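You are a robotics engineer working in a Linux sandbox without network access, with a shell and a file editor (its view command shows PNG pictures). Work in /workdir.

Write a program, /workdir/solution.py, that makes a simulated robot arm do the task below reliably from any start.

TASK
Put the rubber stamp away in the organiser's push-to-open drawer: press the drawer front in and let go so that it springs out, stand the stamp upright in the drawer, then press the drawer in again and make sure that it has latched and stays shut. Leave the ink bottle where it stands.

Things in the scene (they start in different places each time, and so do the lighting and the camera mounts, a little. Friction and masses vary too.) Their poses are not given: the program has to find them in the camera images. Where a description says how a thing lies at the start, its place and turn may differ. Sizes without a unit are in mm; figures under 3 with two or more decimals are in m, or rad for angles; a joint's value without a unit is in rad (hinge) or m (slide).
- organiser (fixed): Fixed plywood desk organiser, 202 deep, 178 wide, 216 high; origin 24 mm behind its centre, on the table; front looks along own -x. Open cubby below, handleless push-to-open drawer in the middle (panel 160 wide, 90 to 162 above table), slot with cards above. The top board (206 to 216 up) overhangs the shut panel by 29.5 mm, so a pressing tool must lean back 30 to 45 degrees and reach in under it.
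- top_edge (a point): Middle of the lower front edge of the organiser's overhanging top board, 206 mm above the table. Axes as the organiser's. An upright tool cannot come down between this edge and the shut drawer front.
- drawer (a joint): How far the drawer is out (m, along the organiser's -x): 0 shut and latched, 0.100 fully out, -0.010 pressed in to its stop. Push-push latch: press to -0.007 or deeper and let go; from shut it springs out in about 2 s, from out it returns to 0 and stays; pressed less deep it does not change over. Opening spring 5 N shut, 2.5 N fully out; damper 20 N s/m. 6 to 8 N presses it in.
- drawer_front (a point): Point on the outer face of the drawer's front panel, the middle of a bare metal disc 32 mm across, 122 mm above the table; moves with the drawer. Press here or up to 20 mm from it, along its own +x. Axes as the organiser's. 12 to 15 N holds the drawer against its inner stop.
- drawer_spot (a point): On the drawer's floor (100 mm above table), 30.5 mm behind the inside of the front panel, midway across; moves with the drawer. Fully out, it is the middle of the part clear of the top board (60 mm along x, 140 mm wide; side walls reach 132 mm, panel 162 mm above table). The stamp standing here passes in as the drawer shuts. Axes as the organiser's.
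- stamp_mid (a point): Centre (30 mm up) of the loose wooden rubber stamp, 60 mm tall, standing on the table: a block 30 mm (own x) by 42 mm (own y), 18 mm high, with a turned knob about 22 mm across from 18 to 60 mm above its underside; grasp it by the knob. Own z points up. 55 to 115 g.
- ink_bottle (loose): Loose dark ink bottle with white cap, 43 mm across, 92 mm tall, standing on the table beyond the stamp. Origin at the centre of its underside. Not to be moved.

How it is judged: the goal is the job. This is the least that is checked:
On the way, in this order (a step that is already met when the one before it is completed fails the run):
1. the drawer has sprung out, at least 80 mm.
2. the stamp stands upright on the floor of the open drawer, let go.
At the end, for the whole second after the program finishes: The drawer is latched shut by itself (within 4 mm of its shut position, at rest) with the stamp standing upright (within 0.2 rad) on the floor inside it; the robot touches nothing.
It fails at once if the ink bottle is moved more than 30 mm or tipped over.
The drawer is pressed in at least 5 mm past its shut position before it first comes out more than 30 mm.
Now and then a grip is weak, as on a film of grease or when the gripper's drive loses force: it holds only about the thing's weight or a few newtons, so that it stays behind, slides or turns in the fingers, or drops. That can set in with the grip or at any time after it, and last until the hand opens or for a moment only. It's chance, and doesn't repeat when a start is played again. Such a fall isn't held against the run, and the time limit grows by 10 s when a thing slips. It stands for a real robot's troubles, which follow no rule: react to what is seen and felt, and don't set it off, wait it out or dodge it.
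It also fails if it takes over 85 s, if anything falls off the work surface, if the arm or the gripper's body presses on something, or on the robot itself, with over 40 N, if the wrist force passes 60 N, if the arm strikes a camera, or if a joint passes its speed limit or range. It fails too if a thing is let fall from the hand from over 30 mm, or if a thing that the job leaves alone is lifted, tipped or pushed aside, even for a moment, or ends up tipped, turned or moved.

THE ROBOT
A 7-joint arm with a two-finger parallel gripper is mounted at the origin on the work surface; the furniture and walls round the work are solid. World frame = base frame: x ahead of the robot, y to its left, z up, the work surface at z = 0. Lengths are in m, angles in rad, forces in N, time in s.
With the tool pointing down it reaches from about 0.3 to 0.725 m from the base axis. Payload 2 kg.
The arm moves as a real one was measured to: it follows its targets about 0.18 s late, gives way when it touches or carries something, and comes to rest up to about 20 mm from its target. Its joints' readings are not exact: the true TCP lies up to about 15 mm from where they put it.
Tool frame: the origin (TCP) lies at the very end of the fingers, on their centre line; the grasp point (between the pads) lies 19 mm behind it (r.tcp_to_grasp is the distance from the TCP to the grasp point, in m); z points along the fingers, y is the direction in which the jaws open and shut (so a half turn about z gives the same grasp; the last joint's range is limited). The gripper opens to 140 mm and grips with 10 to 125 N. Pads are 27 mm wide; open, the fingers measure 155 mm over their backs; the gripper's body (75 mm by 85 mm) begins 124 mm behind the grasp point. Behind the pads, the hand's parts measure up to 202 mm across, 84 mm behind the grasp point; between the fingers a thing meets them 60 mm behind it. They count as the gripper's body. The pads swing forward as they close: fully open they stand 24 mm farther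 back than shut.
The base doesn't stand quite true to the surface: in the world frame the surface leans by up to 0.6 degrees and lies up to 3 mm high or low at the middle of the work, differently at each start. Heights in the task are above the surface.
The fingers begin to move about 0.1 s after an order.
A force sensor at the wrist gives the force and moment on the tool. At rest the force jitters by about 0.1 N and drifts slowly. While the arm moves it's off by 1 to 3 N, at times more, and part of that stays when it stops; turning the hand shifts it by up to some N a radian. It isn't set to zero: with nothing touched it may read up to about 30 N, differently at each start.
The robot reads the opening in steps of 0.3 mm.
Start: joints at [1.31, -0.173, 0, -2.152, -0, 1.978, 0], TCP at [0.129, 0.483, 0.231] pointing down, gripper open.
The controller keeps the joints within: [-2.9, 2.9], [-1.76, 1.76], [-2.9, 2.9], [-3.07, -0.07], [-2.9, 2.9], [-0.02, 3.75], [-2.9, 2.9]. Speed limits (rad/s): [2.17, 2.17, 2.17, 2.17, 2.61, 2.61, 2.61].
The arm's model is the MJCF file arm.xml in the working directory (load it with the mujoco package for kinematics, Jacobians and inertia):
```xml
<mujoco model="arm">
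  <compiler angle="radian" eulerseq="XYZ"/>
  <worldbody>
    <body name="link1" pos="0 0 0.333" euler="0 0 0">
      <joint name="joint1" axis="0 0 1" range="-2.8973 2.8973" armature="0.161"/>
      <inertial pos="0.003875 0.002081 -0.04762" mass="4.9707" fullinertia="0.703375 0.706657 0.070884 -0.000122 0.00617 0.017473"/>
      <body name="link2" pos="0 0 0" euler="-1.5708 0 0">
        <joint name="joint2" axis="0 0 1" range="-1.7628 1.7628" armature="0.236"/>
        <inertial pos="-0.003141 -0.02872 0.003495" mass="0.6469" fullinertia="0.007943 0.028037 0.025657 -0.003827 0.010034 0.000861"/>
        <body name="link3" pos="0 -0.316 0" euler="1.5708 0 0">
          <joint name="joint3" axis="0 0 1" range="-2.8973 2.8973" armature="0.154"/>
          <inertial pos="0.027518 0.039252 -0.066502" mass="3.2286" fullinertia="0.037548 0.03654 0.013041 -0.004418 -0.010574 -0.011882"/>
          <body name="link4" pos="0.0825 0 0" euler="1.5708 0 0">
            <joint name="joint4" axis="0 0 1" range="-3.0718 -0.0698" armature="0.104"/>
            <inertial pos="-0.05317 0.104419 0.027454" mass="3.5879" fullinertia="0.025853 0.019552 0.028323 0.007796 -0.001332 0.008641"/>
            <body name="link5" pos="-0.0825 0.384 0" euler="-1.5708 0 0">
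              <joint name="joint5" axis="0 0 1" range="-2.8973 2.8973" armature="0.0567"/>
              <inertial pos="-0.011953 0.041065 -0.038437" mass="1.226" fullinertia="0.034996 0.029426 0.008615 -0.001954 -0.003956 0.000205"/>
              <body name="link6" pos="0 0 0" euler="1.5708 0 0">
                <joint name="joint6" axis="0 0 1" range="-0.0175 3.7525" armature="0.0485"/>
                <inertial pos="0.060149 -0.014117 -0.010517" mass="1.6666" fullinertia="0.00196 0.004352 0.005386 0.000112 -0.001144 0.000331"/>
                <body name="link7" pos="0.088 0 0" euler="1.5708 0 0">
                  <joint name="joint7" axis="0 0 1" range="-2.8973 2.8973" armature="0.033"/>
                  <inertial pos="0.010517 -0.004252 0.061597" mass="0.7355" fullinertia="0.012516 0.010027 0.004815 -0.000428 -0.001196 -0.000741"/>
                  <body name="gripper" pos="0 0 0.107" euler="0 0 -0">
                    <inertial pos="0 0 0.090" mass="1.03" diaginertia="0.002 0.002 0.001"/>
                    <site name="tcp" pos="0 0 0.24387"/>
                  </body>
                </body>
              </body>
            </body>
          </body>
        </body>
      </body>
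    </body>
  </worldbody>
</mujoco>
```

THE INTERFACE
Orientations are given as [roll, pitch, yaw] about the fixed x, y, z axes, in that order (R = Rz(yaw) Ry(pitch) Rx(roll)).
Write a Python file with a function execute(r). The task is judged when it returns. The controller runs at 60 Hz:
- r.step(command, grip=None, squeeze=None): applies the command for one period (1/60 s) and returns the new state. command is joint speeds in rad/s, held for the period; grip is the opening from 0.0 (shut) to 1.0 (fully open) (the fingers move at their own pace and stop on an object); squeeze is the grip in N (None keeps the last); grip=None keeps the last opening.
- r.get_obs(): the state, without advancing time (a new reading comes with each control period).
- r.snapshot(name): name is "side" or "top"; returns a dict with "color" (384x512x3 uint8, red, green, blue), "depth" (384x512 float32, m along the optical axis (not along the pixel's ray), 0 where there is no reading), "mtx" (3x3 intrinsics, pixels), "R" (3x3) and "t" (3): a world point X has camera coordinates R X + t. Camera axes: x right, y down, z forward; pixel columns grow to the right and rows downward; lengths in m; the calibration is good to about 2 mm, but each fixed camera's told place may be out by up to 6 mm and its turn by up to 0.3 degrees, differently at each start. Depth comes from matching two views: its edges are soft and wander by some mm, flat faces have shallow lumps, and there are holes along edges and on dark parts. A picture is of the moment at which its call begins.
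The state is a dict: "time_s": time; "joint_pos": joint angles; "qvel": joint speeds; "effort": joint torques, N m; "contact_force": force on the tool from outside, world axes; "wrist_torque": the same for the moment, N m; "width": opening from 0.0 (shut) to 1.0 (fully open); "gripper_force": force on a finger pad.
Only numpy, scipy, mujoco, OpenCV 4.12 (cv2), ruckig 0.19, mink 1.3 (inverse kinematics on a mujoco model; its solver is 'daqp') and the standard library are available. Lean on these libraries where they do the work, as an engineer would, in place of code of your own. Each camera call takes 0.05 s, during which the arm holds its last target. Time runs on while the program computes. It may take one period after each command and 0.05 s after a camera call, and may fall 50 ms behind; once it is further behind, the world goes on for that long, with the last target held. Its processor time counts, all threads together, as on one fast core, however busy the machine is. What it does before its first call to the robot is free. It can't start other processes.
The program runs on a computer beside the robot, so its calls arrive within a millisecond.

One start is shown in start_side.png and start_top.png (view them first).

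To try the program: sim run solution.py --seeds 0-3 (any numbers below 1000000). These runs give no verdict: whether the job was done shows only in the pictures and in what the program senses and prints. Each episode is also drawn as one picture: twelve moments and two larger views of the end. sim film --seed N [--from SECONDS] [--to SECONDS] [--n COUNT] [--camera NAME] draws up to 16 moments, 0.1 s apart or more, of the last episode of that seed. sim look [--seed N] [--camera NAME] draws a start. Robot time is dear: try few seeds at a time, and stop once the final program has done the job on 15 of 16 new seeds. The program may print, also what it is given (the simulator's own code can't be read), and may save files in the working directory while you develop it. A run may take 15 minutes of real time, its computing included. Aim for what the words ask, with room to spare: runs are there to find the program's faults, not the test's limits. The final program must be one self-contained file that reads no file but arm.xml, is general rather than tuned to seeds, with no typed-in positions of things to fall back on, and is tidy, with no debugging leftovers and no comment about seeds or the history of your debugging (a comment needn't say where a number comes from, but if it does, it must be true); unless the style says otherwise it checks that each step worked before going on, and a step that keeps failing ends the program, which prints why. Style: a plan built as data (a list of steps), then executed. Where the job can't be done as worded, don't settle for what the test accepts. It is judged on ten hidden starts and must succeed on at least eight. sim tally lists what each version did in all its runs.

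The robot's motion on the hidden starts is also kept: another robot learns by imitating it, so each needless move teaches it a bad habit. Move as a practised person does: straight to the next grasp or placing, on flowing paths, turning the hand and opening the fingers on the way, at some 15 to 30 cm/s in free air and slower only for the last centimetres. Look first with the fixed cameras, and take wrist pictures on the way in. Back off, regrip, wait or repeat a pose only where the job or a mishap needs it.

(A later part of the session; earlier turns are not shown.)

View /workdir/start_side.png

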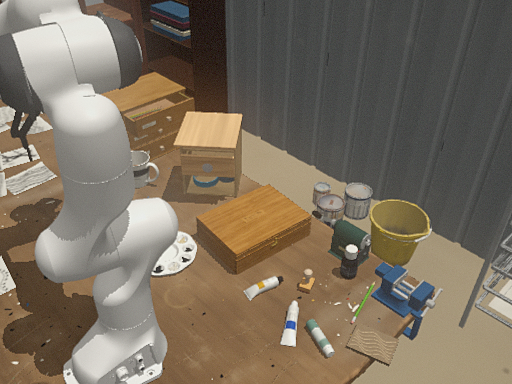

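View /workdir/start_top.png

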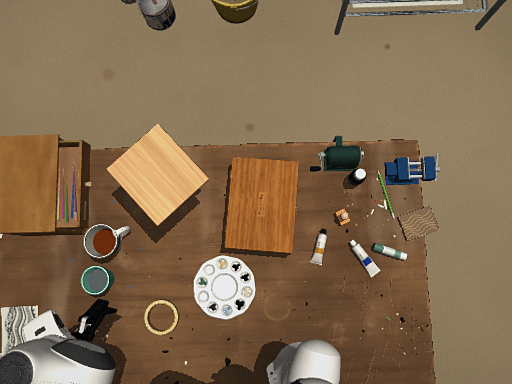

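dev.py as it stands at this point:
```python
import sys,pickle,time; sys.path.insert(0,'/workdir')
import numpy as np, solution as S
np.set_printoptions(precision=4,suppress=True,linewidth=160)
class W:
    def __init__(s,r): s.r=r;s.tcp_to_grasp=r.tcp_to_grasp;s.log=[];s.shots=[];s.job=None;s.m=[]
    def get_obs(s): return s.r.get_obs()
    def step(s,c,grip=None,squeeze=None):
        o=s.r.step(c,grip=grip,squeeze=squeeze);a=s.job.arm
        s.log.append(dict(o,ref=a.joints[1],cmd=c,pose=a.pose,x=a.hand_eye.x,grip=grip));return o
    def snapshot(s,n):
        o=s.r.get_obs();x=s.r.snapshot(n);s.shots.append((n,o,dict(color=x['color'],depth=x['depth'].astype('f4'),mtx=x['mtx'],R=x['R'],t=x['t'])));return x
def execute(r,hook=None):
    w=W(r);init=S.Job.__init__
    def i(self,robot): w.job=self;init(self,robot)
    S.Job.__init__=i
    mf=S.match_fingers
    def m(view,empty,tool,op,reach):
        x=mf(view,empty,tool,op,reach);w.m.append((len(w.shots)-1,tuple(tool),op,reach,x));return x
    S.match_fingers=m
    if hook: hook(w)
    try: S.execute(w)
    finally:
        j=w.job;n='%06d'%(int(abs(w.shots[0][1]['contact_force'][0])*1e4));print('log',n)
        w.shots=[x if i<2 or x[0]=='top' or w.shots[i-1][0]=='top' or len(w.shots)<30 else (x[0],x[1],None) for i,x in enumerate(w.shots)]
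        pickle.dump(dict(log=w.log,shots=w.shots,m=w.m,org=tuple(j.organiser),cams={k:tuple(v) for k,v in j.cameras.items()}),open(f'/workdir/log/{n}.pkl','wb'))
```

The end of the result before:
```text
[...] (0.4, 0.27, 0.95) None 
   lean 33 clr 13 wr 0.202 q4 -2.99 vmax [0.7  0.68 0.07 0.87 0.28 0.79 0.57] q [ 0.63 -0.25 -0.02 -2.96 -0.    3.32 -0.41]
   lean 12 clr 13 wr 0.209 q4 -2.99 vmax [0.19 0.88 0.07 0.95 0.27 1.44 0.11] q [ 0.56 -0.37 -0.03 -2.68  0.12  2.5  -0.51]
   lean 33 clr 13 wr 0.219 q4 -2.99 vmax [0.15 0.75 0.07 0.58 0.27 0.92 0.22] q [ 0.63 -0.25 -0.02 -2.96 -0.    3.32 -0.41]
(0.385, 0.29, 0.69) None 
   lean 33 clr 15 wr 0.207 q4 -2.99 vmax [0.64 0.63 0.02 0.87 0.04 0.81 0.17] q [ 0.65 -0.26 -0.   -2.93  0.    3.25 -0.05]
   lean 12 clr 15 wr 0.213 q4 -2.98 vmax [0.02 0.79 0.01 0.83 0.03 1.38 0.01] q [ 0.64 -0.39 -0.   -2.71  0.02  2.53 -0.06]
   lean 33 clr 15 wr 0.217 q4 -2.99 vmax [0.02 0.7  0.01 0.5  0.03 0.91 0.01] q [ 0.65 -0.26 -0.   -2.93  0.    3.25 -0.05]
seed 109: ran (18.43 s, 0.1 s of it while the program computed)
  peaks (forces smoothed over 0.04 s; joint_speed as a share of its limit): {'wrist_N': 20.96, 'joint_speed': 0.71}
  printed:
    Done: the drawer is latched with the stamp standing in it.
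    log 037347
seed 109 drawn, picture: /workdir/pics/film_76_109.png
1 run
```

```bash
cd /workdir; python an.py 037347 | head -30
```

View /workdir/pics/plot.png

View /workdir/pics/film_76_109.png

```text
q [-0.47 -0.82 -0.26 -2.99 -0.    1.98 -1.49] [ 1.31  0.11  0.02 -2.15  1.29  2.68  0.  ] x [-2.32  0.89 -0.25 -2.91 -2.   -5.45  0.09  5.71 -1.01 -2.32 -7.2  -6.73  1.83]
1.60 side 13 (array([-0.49,  3.22]), array([0.61, 0.83]))
1.83 side 5 (array([ 0.08, -0.  ]), array([0.58, 0.75]))
2.07 side 4 (array([ 0.11, -0.26]), array([0.55, 0.64]))
2.30 top 8 (array([2.42, 2.5 ]), array([0.63, 0.48]))
2.53 side 4 (array([ 0.34, -0.79]), array([0.6 , 0.58]))
2.77 top 4 (array([0.04, 0.36]), array([0.97, 0.59]))
5.83 side 6 (array([-0.18,  0.77]), array([0.54, 1.14]))
6.07 side 6 (array([-0.11,  0.34]), array([0.6 , 1.07]))
6.30 side 5 (array([-0.15,  0.74]), array([0.54, 1.1 ]))
6.53 side 4 (array([-0.24,  0.25]), array([0.59, 1.07]))
6.77 side 4 (array([-0.22,  0.34]), array([0.53, 0.99]))
```

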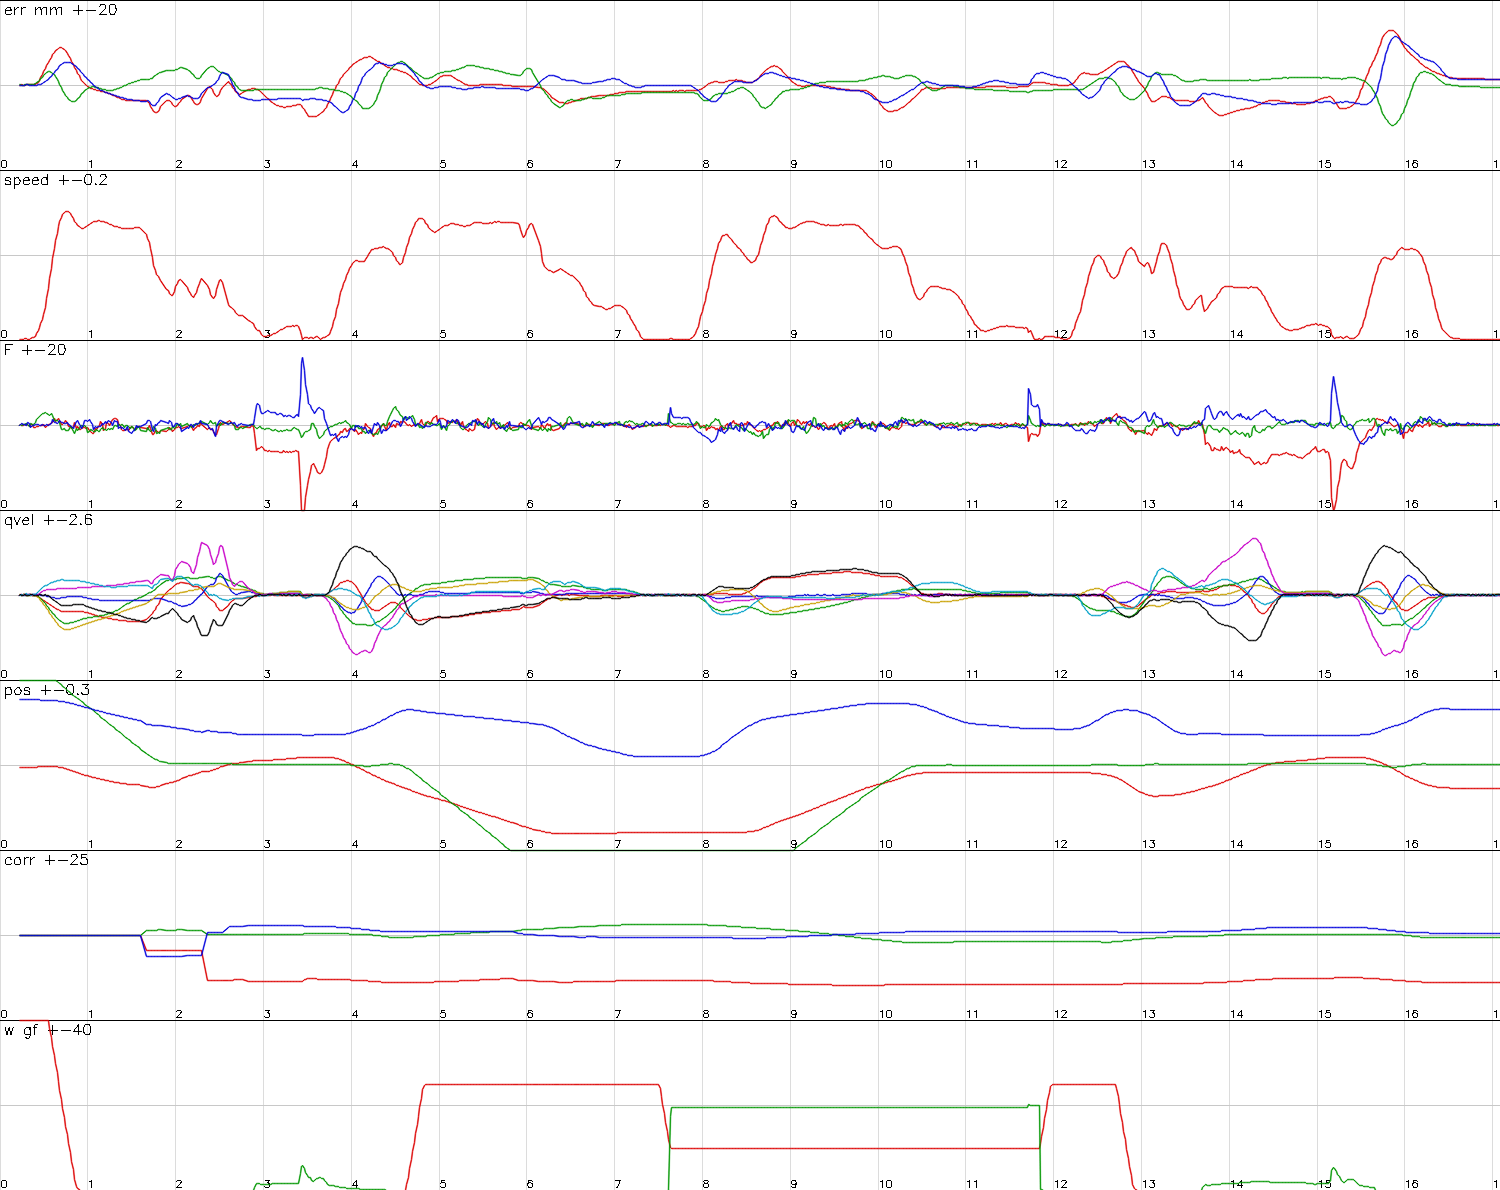

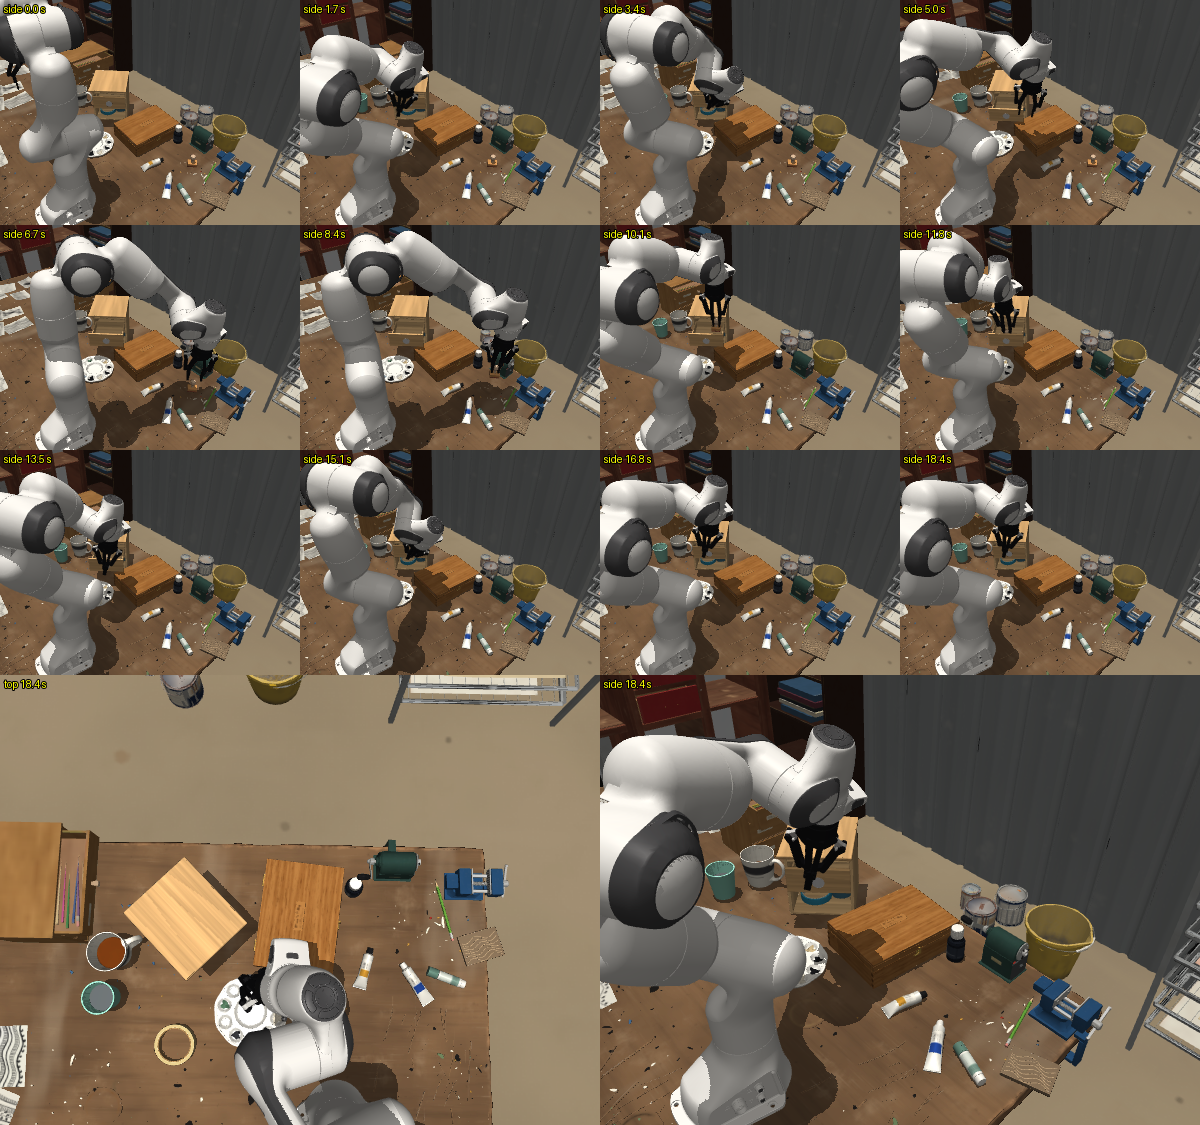

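```bash
cd /workdir; cat > ex6.py <<'E'
# test harness: after the job, open the drawer again and look
import sys; sys.path.insert(0,'/workdir')
import dev, numpy as np, solution as S
def cap(v):
    p=v.camera.cloud(v.depth);k=(v.color.min(2)>.7*v.color.max(2))&(v.color.min(2)>90)&(abs(p[...,2]-.09)<.015)&(abs(p[...,1]+.14)<.12)&(abs(p[...,0]-.53)<.05)
    u=np.argwhere(k).mean(0);return u.round(2)
def after(j):
    put=j.place.knob;j.arm.move([j.at_panel(-.03,.135,.75*S.PRESS_LEAN,.15)]);j.press([j.at_panel(.0,S.PRESS_Z,.93*S.PRESS_LEAN,.1),j.at_panel(.025,S.PRESS_Z,S.PRESS_LEAN,.05)],S.PANEL_X)
    j.arm.move(j.back_from_panel()+[S.Waypoint(np.array([.2,.4,.26]),1.1,0,.27)]);vs=[j.view('top'),j.view('side')]
    st=S.find_fallen_stamp(vs,j.empty.values(),j.colours,j.relief)
    print('reopened: axis',st.axes[:,2],'in organiser frame',j.organiser.local(st.origin),'yaw',np.degrees(S.wrap(st.yaw-j.organiser.yaw,np.pi)).round(),'cap px',cap(j.empty['top']),cap(vs[0]))
S.PLAN.append(S.Step('after',after))
for k in S.REMEDIES: S.REMEDIES[k]=S.REMEDIES[k]+[S.Step('after',after)]
execute=dev.execute
E
sim run ex6.py --seeds 106,110,126; sed -n 1,130p solution.py; sed -n '/^# ----.* hand/,/^# ----.* job/p' solution.py
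```

```text
seed 106: ran (24.06 s, 0.42 s of it while the program computed)
  peaks (forces smoothed over 0.04 s; joint_speed as a share of its limit): {'wrist_N': 22.33, 'joint_speed': 0.6}
  printed:
    reopened: axis [0. 0. 1.] in organiser frame [-0.0311  0.0025  0.1023] yaw -0.0 cap px [175.19 352.11] [175.96 351.93]
    Done: the drawer is latched with the stamp standing in it.
    log 006818
seed 110: ran (23.59 s, 0.31 s of it while the program computed)
  peaks (forces smoothed over 0.04 s; joint_speed as a share of its limit): {'wrist_N': 22.89, 'joint_speed': 0.54}
  printed:
    reopened: axis [0. 0. 1.] in organiser frame [-0.031   0.0016  0.0986] yaw 4.0 cap px [186.14 339.63] [186.23 338.9 ]
    Done: the drawer is latched with the stamp standing in it.
    log 050619
seed 126: ran (24.22 s, 0.28 s of it while the program computed)
  peaks (forces smoothed over 0.04 s; joint_speed as a share of its limit): {'wrist_N': 20.34, 'joint_speed': 0.53}
  printed:
    reopened: axis [0. 0. 1.] in organiser frame [-0.0326  0.0006  0.1004] yaw 5.0 cap px [163.28 348.59] [163.04 347.37]
    Done: the drawer is latched with the stamp standing in it.
    log 049993
seed 106 drawn, picture: /workdir/pics/film_79_106.png
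seed 110 drawn, picture: /workdir/pics/film_79_110.png
seed 126 drawn, picture: /workdir/pics/film_79_126.png
3 run
"""Put the rubber stamp away in the organiser's push-to-open drawer.

All positions are in the table frame: the top camera's frame, levelled so that the work surface is z = 0.
The side camera is registered to that frame on the organiser and the stamp, and the arm is registered to it
by finding its black fingers in the pictures while it moves.  The job itself is the list PLAN at the end.
"""
from collections import Counter, deque, namedtuple
from functools import cache
from itertools import product

import cv2
import mink
import mujoco
import numpy as np
from scipy import ndimage
from scipy.optimize import least_squares, minimize
from scipy.spatial.transform import Rotation

cv2.setNumThreads(1)
DT = 1 / 60

# Organiser, in a frame on the table under the middle of the top board's front edge, x pointing inwards.
BOARD_DEPTH, BOARD_WIDTH, BOARD_TOP = 0.202, 0.178, 0.216
PANEL_X, PANEL_TOP, PRESS_Z = 0.0295, 0.162, 0.116
TRAVEL, OVERTRAVEL = 0.100, 0.010
SPOT_X, FLOOR_Z, WALL_TOP = -0.0305, 0.100, 0.132

# Stamp, in its own frame.
BLOCK = np.array([0.030, 0.042, 0.018])
STAMP_HEIGHT, KNOB_Z, KNOB_R, NECK_R = 0.060, 0.048, 0.012, 0.006

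# Hand.
FULL_OPENING, PAD_HALF_WIDTH = 0.140, 0.0135
KNOB_WIDTH, OPENING = 0.020, 0.050
GRIP_FORCE, PRESS_FORCE, TOUCH_FORCE = 40.0, 14.0, 4.0
PRESS_LEAN, CARRY_LEAN = np.radians(33), np.radians(12)

# Speeds in m/s, and rad/s for turning the hand.
FAST, NEAR, CREEP = 0.27, 0.12, 0.028
TURN = np.array([1.1, 0.65, 0.65])


class Failure(Exception):
    """A step did not do what it was meant to; REMEDIES says how the job goes on after each kind."""


class NotSeen(Failure):
    pass


class StillShut(Failure):
    pass


class NotLatched(Failure):
    pass


class WeakGrip(Failure):
    pass


class StampLost(Failure):
    pass


class StampAwkward(Failure):
    pass


class Blocked(Failure):
    pass


def unit(v):
    return v / np.linalg.norm(v)


def wrap(angle, period=2 * np.pi):
    return (angle + period / 2) % period - period / 2


def bearing(p):
    return np.arctan2(p[1], p[0])


def rot_z(a):
    c, s = np.cos(a), np.sin(a)
    return np.array([[c, -s, 0], [s, c, 0], [0, 0, 1]])


def rotvec(v):
    return Rotation.from_rotvec(v).as_matrix()


def tool_axes(heading, lean, roll=0.0):
    """Tool pointing down with the jaws across `heading`, its wrist leant back from it and rolled about it."""
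    return rot_z(heading) @ rotvec([roll, 0, 0]) @ rotvec([0, -lean, 0]) @ np.diag([1, -1, -1])


class Frame(namedtuple("Frame", "origin axes")):
    def world(self, p):
        return self.origin + np.asarray(p) @ self.axes.T

    def local(self, p):
        return (np.asarray(p) - self.origin) @ self.axes

    @property
    def yaw(self):
        return bearing(self.axes[:, 0])


# ---------------------------------------------------------------------------------------------- cameras

class Camera(namedtuple("Camera", "K R t")):
    def coords(self, p):
        return np.asarray(p) @ self.R.T + self.t

    def project(self, p):
        c = self.coords(p) @ self.K.T
        return c[..., :2] / c[..., 2:]

    def scale(self, p):
        """Pixels per metre at point p."""
        return self.K[0, 0] / self.coords(p)[2]

    def jacobian(self, p):
        c = self.coords(p)
        return (self.K[:2] - np.outer(self.project(p), [0, 0, 1])) @ self.R / c[2]

# ------------------------------------------------------------------------------------------------- hand

def finger_parts(opening):
    """Both fingers as convex solids in the tool frame (outline measured from close-up pictures)."""
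    y = opening / 2
    z = np.sqrt(0.01 - (y - 0.0047) ** 2) - 0.1

    def bar(a, b, half):
        n = unit(np.subtract(b, a))[::-1] * [half, -half]
        return [a + n, a - n, b + n, b - n]

    knuckle, hinge = np.array([y + 0.023, z - 0.074]), np.array([y + 0.008, z - 0.070])
    outlines = [list(product((y, y + 0.0075), (z, z - 0.035))),
                list(product((y, y + 0.0125), (z - 0.035, z - 0.070))),
                bar(hinge, knuckle, 0.005),
                bar(hinge, np.array([0.0127, -0.170]), 0.0058),
                bar(knuckle, np.array([0.049 + y / 4, -0.145]), 0.0055)]
    return np.array([[(x, side * a, b) for a, b in outline for x in (-PAD_HALF_WIDTH, PAD_HALF_WIDTH)]
                     for outline in outlines for side in (-1, 1)])


@cache
def hand_points(opening):
    """Points all over the fingers and the gripper's body, in the tool frame."""
    body = np.array([list(product((-0.0375, 0.0375), (-0.065, 0.065), (-0.143, -0.25)))])
    solids = np.vstack([finger_parts(opening), body])
    first, second = np.triu_indices(8, 1)
    return np.unique(np.linspace(solids[:, first], solids[:, second], 7).reshape(-1, 3).round(3), axis=0)


HAND_BODY = np.array(list(product((-0.022, 0.022), (-0.075, 0.075), (-0.125, -0.26))))


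def silhouette(camera, solids, corner, shape, fine=4):
    canvas = np.zeros((shape[0] * fine, shape[1] * fine), np.uint8)
    for points in (camera.project(solids) - corner + 0.5) * fine - 0.5:
        cv2.fillConvexPoly(canvas, cv2.convexHull(np.int32(np.round(points * 16))), 255, shift=4)
    return cv2.resize(canvas, shape[::-1], interpolation=cv2.INTER_AREA).astype(np.float32) / 255


def match_fingers(view, empty, tool, opening, reach):
    """Pixel shift from the expected to the seen fingers, and its covariance; None if they can't be made out.

    `empty` is the same camera's picture of the work without the hand in it.
    """
    parts = tool.world(finger_parts(opening))
    pixels = view.camera.project(parts).reshape(-1, 2)
    low, high = np.int32(pixels.min(0)) - 5, np.int32(pixels.max(0)) + 6
    if (low < reach).any() or (high + reach > view.depth.shape[::-1]).any():
        return None
    shape = tuple((high - low)[::-1])
    model = silhouette(view.camera, parts, low, shape)
    body = silhouette(view.camera, tool.world(HAND_BODY)[None], low, shape)
    used = np.float32((cv2.dilate(model, np.ones((7, 7))) > 0) & (body == 0))

    window = np.s_[low[1] - reach:high[1] + reach, low[0] - reach:high[0] + reach]
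    level = view.color[window].max(2).astype(np.float32)
    black = np.partition(cv2.blur(level, (3, 3)).ravel(), 60)[60] + 2
    near = np.ones((3, 3), np.uint8)
    core = level < black + 13
    bright = np.maximum(cv2.dilate(level, near), black + 24)
    dark = np.clip((bright - level) / (bright - black), 0, 1) * cv2.dilate(np.uint8(core), near)
    dark[core] = 1
    depth = view.depth[window]
    in_front = (depth > 0) & (depth < view.camera.coords(tool.origin)[2] - 0.15)
    valid = np.float32((cv2.dilate(np.uint8(in_front), np.ones((5, 5), np.uint8)) == 0)
                       & (empty.color[window].max(2) > black + 20))

    def correlate(image, template):
        return cv2.matchTemplate(image, template, cv2.TM_CCORR)

    count = correlate(valid, used)
    overlap = correlate(valid * dark, used * model)
    error = correlate(valid * dark ** 2, used) - 2 * overlap + correlate(valid, used * model ** 2)
    misfit = (error + 5) / (count + 10)
    v, u = np.unravel_index(misfit.argmin(), misfit.shape)
    shown = overlap[v, u] / ((used * model).sum() + 1)
    if min(u, v) < 1 or max(u, v) >= 2 * reach or misfit[v, u] > 0.09 or shown < 0.35:
        return None
    around = misfit[v - 1:v + 2, u - 1:u + 2].astype(float)
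    dv, du = np.mgrid[-1:2, -1:2].reshape(2, -1)
    c = np.linalg.lstsq(np.c_[du ** 2 / 2, du * dv, dv ** 2 / 2, du, dv, np.ones(9)], around.ravel(), rcond=None)[0]
    curvature = np.array([[c[0], c[1]], [c[1], c[2]]])
    if np.linalg.eigvalsh(curvature)[0] < 0.002:
        return None
    shift = np.array([u, v]) - reach - np.clip(np.linalg.solve(curvature, c[3:5]), -1, 1)
    return shift, 0.2 * misfit[v, u] * np.linalg.inv(curvature) + 0.3 ** 2 * np.eye(2)


class HandEye:
    """Kalman filter on what separates the arm's readings from the table frame: 7 joint offsets, a turn, a shift."""

    def __init__(self, model):
        self.model, self.data = model, mujoco.MjData(model)
        self.x = np.zeros(13)
        self.P = np.diag(np.full(13, 0.007 ** 2))

    def nominal(self, q):
        self.data.qpos[:] = q
        mujoco.mj_kinematics(self.model, self.data)
        return Frame(self.data.site_xpos[0].copy(), self.data.site_xmat[0].reshape(3, 3).copy())

    def tool(self, q):
        tool, turn = self.nominal(q + self.x[:7]), rotvec(self.x[7:10])
        return Frame(turn @ tool.origin + self.x[10:], turn @ tool.axes)

    def sensitivity(self, q, point):
        self.nominal(q + self.x[:7])
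        return np.hstack([np.cross(self.data.xaxis, point - self.data.xanchor).T, np.cross(np.eye(3), point).T, np.eye(3)])

    def update(self, H, innovation, noise):
        S = H @ self.P @ H.T + noise
        if innovation @ np.linalg.solve(S, innovation) > 25:
            return False
        gain = self.P @ H.T @ np.linalg.inv(S)
        self.x = self.x + gain @ innovation
        self.P = self.P - gain @ H @ self.P
        return True

    def observe(self, view, empty, obs):
        """Look for the fingers in a view taken at `obs`; tells whether they were seen."""
        q = obs["joint_pos"]
        tool = self.tool(q)
        point = tool.world([0, 0, -0.04])
        H = view.camera.jacobian(point) @ self.sensitivity(q, point)
        reach = int(np.clip(3 * np.sqrt(np.diag(H @ self.P @ H.T).max()) + 3, 4, 16))
        match = match_fingers(view, empty, tool, obs["width"] * FULL_OPENING, reach)
        if match is None:
            return False
        blur = H[:, :7] @ obs["qvel"] * 0.005
        return self.update(H, match[0], match[1] + np.outer(blur, blur))


# -------------------------------------------------------------------------------------------------- arm

Waypoint = namedtuple("Waypoint", "position heading lean speed opening roll", defaults=[None, 0.0])


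def flowing_path(start, waypoints):
    """Poses (x, y, z, heading, lean, roll), one for each period, through the waypoints with rounded corners.

    Also gives the number of the waypoint that each pose is heading for.
    """
    knots = np.array([start] + [[*w.position, w.heading, w.lean, w.roll] for w in waypoints])
    legs = np.diff(knots, axis=0)
    durations = np.maximum(np.linalg.norm(legs[:, :3], axis=1) / [w.speed for w in waypoints],
                           np.linalg.norm(legs[:, 3:] / TURN, axis=1))
    times = np.r_[0, np.cumsum(durations + 1e-6)]
    kernel = np.hanning(33)
    t = np.arange(-(len(kernel) // 2), times[-1] / DT + len(kernel) // 2 + 1) * DT
    straight = np.column_stack([np.interp(t, times, column) for column in knots.T])
    poses = ndimage.convolve1d(straight, kernel / kernel.sum(), axis=0, mode="nearest")
    return poses, np.clip(np.searchsorted(times, t) - 1, 0, len(waypoints) - 1)


class Arm:
    """Follows tool paths closely by making up for the servo's lag, damping and friction (fitted to a logged run)."""

    STIFFNESS, TOOL_STIFFNESS = np.diag([44, 40, 42, 41, 50, 30, 14.0]), 320.0
    DAMPING, TOOL_DAMPING = np.diag([5.6, 8.4, 6.9, 7, 5.2, 2.6, 1.7]), 29.0
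    FRICTION = np.array([0.7, 0.7, 0.5, 0.8, 0.65, 0.75, 0.3])
    MAX_SPEED = 0.85 * np.array([2.17] * 4 + [2.61] * 3)
    LEAD = 5

    def __init__(self, robot):
        self.robot = robot
        self.model = mujoco.MjModel.from_xml_path("arm.xml")
        self.hand_eye = HandEye(self.model)
        self.ik = mink.Configuration(self.model)
        self.reach = mink.FrameTask("tcp", "site", position_cost=3.0, orientation_cost=0.3)
        self.posture = mink.PostureTask(self.model, cost=[0.01, 0.01, 0.04, 0.01, 0.025, 0.01, 0.01])
        self.limits = [mink.ConfigurationLimit(self.model, min_distance_from_limits=0.08)]

        self.obs = robot.get_obs()
        self.target = self.obs["joint_pos"].copy()
        self.integral = np.zeros(7)
        self.forces = deque([self.obs["contact_force"]], maxlen=20)
        self.opening = FULL_OPENING
        self.correction = np.zeros((2, 3))
        self.ik.update(self.target)
        self.joints = deque([self.target] * (self.LEAD + 1), maxlen=self.LEAD + 1)
        tool = self.tool()
        self.pose, self.advance = np.r_[tool.origin, tool.yaw, 0.0, 0.0], np.zeros(6)

    def tool(self):
        return self.hand_eye.tool(self.obs["joint_pos"])

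    def force(self, periods=3):
        return np.mean(list(self.forces)[-periods:], axis=0)

    def width(self):
        return self.obs["width"] * FULL_OPENING

    def step_towards(self, ik, pose):
        """The joint step that takes `ik` to a pose, keeping the elbow up and the forearm untwisted."""
        rotation = mink.SO3.from_matrix(tool_axes(*pose[3:]))
        self.reach.set_target(mink.SE3.from_rotation_and_translation(rotation, pose[:3] - self.correction[1]))
        self.posture.set_target(ik.q * [1, 1, 0, 1, 0, 1, 1])
        return DT * mink.solve_ik(ik, [self.reach, self.posture], DT, "daqp", damping=1e-5, limits=self.limits)

    def can_follow(self, waypoints, relief):
        """Rehearse a path on the model: within the joints' range and speed, with the wrist clear of things?"""
        ik = mink.Configuration(self.model, self.joints[-1])
        for pose in flowing_path(self.pose, waypoints)[0][::4]:
            step = self.step_towards(ik, pose)
            ik.integrate_inplace(step, 1.0)
            wrist = ik.data.xanchor[5:]
            if (np.abs(self.reach.compute_error(ik)).max() > 0.02 or (np.abs(step) > 4 * DT * self.MAX_SPEED).any()
                    or (wrist[:, 2] < relief.height(wrist, 0.07) + 0.085).any()):
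                return False
        return True

    def aim(self, pose):
        """Advance the joint reference by one period; changes in the hand-eye estimate are eased in."""
        q = self.joints[-1]
        wanted = self.hand_eye.tool(q).origin - self.hand_eye.nominal(q).origin
        self.correction += 12 * DT * ([wanted, self.correction[0]] - self.correction)
        step = self.step_towards(self.ik, pose)
        self.ik.integrate_inplace(step / max(1, 1.3 * np.abs(step / (DT * self.MAX_SPEED)).max()), 1.0)
        self.joints.append(self.ik.q)
        self.pose, self.advance = pose, pose - self.pose

    def servo(self):
        """Send one command."""
        q = np.array(self.joints)
        error = q[0] - self.obs["joint_pos"]
        speeds = np.diff(q, axis=0) / DT
        J, inertial = np.zeros((3, 7)), np.zeros(7)
        mujoco.mj_forward(self.model, self.ik.data)
        mujoco.mj_jacSite(self.model, self.ik.data, J, None, 0)
        mujoco.mj_mulM(self.model, self.ik.data, inertial, np.clip((speeds[-1] - speeds[-3]) / (2 * DT), -4, 4))
        torque = ((self.DAMPING + self.TOOL_DAMPING * J.T @ J) @ speeds[-1] + inertial
                  + self.FRICTION * np.tanh((speeds[-1] + 3 * error) / 0.03))
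        self.integral = np.clip(self.integral + 2 * DT * error, -0.05, 0.05)
        target = (q[-1] + np.linalg.solve(self.STIFFNESS + self.TOOL_STIFFNESS * J.T @ J, torque)
                  + 0.5 * error + 0.04 * (speeds[0] - self.obs["qvel"]) + self.integral)
        target = np.clip(target, *(self.model.jnt_range + [0.02, -0.02]).T)
        command = np.clip((target - self.target) / DT, -self.MAX_SPEED, self.MAX_SPEED)
        self.target = self.target + command * DT
        self.obs = self.robot.step(command, grip=self.opening / FULL_OPENING, squeeze=GRIP_FORCE)
        self.forces.append(self.obs["contact_force"])

    def move(self, waypoints, watch=None):
        """Follow a path.  `watch(leg)` is called each period and ends the move by returning True."""
        if not waypoints:
            return False
        poses, legs = flowing_path(self.pose, waypoints)
        self.obs = self.robot.get_obs()
        done, clock = 0, self.obs["time_s"] - DT
        while done < len(poses):
            due = int(np.clip(round((self.obs["time_s"] - clock) / DT), 1, 4))
            for pose in poses[done:done + due]:
                self.aim(pose)
            done, clock = done + due, self.obs["time_s"]
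            leg = legs[min(done, len(poses)) - 1]
            if waypoints[leg].opening is not None:
                self.opening = waypoints[leg].opening
            self.servo()
            if watch and watch(leg):
                self.advance = np.zeros(6)
                return True
            self.obs = self.robot.get_obs()
        return False

    def brake(self):
        """Come smoothly to rest from a move that was broken off."""
        advance = self.advance
        periods = max(np.linalg.norm(advance[:3]) / 1.5, np.linalg.norm(advance[3:]) / 6) / DT ** 2
        for share in np.linspace(1, 0, int(periods)):
            self.aim(self.pose + share * advance)
            self.servo()

    def hold(self, seconds, until=None):
        for _ in range(round(seconds / DT)):
            self.aim(self.pose)
            self.servo()
            if until and until():
                return True
        return False


class Push:
    """Feels for a force against `direction`, zeroing the sensor for as long as the tool is short of `point`."""

    def __init__(self, arm, direction, point):
        self.arm, self.direction, self.point = arm, direction, point
        self.zero = arm.force(20)

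    def force(self):
        if (self.arm.tool().origin - self.point) @ self.direction < 0:
            self.zero = self.arm.force(10)
            return 0.0
        return (self.zero - self.arm.force()) @ self.direction


# -------------------------------------------------------------------------------------------------- job
```

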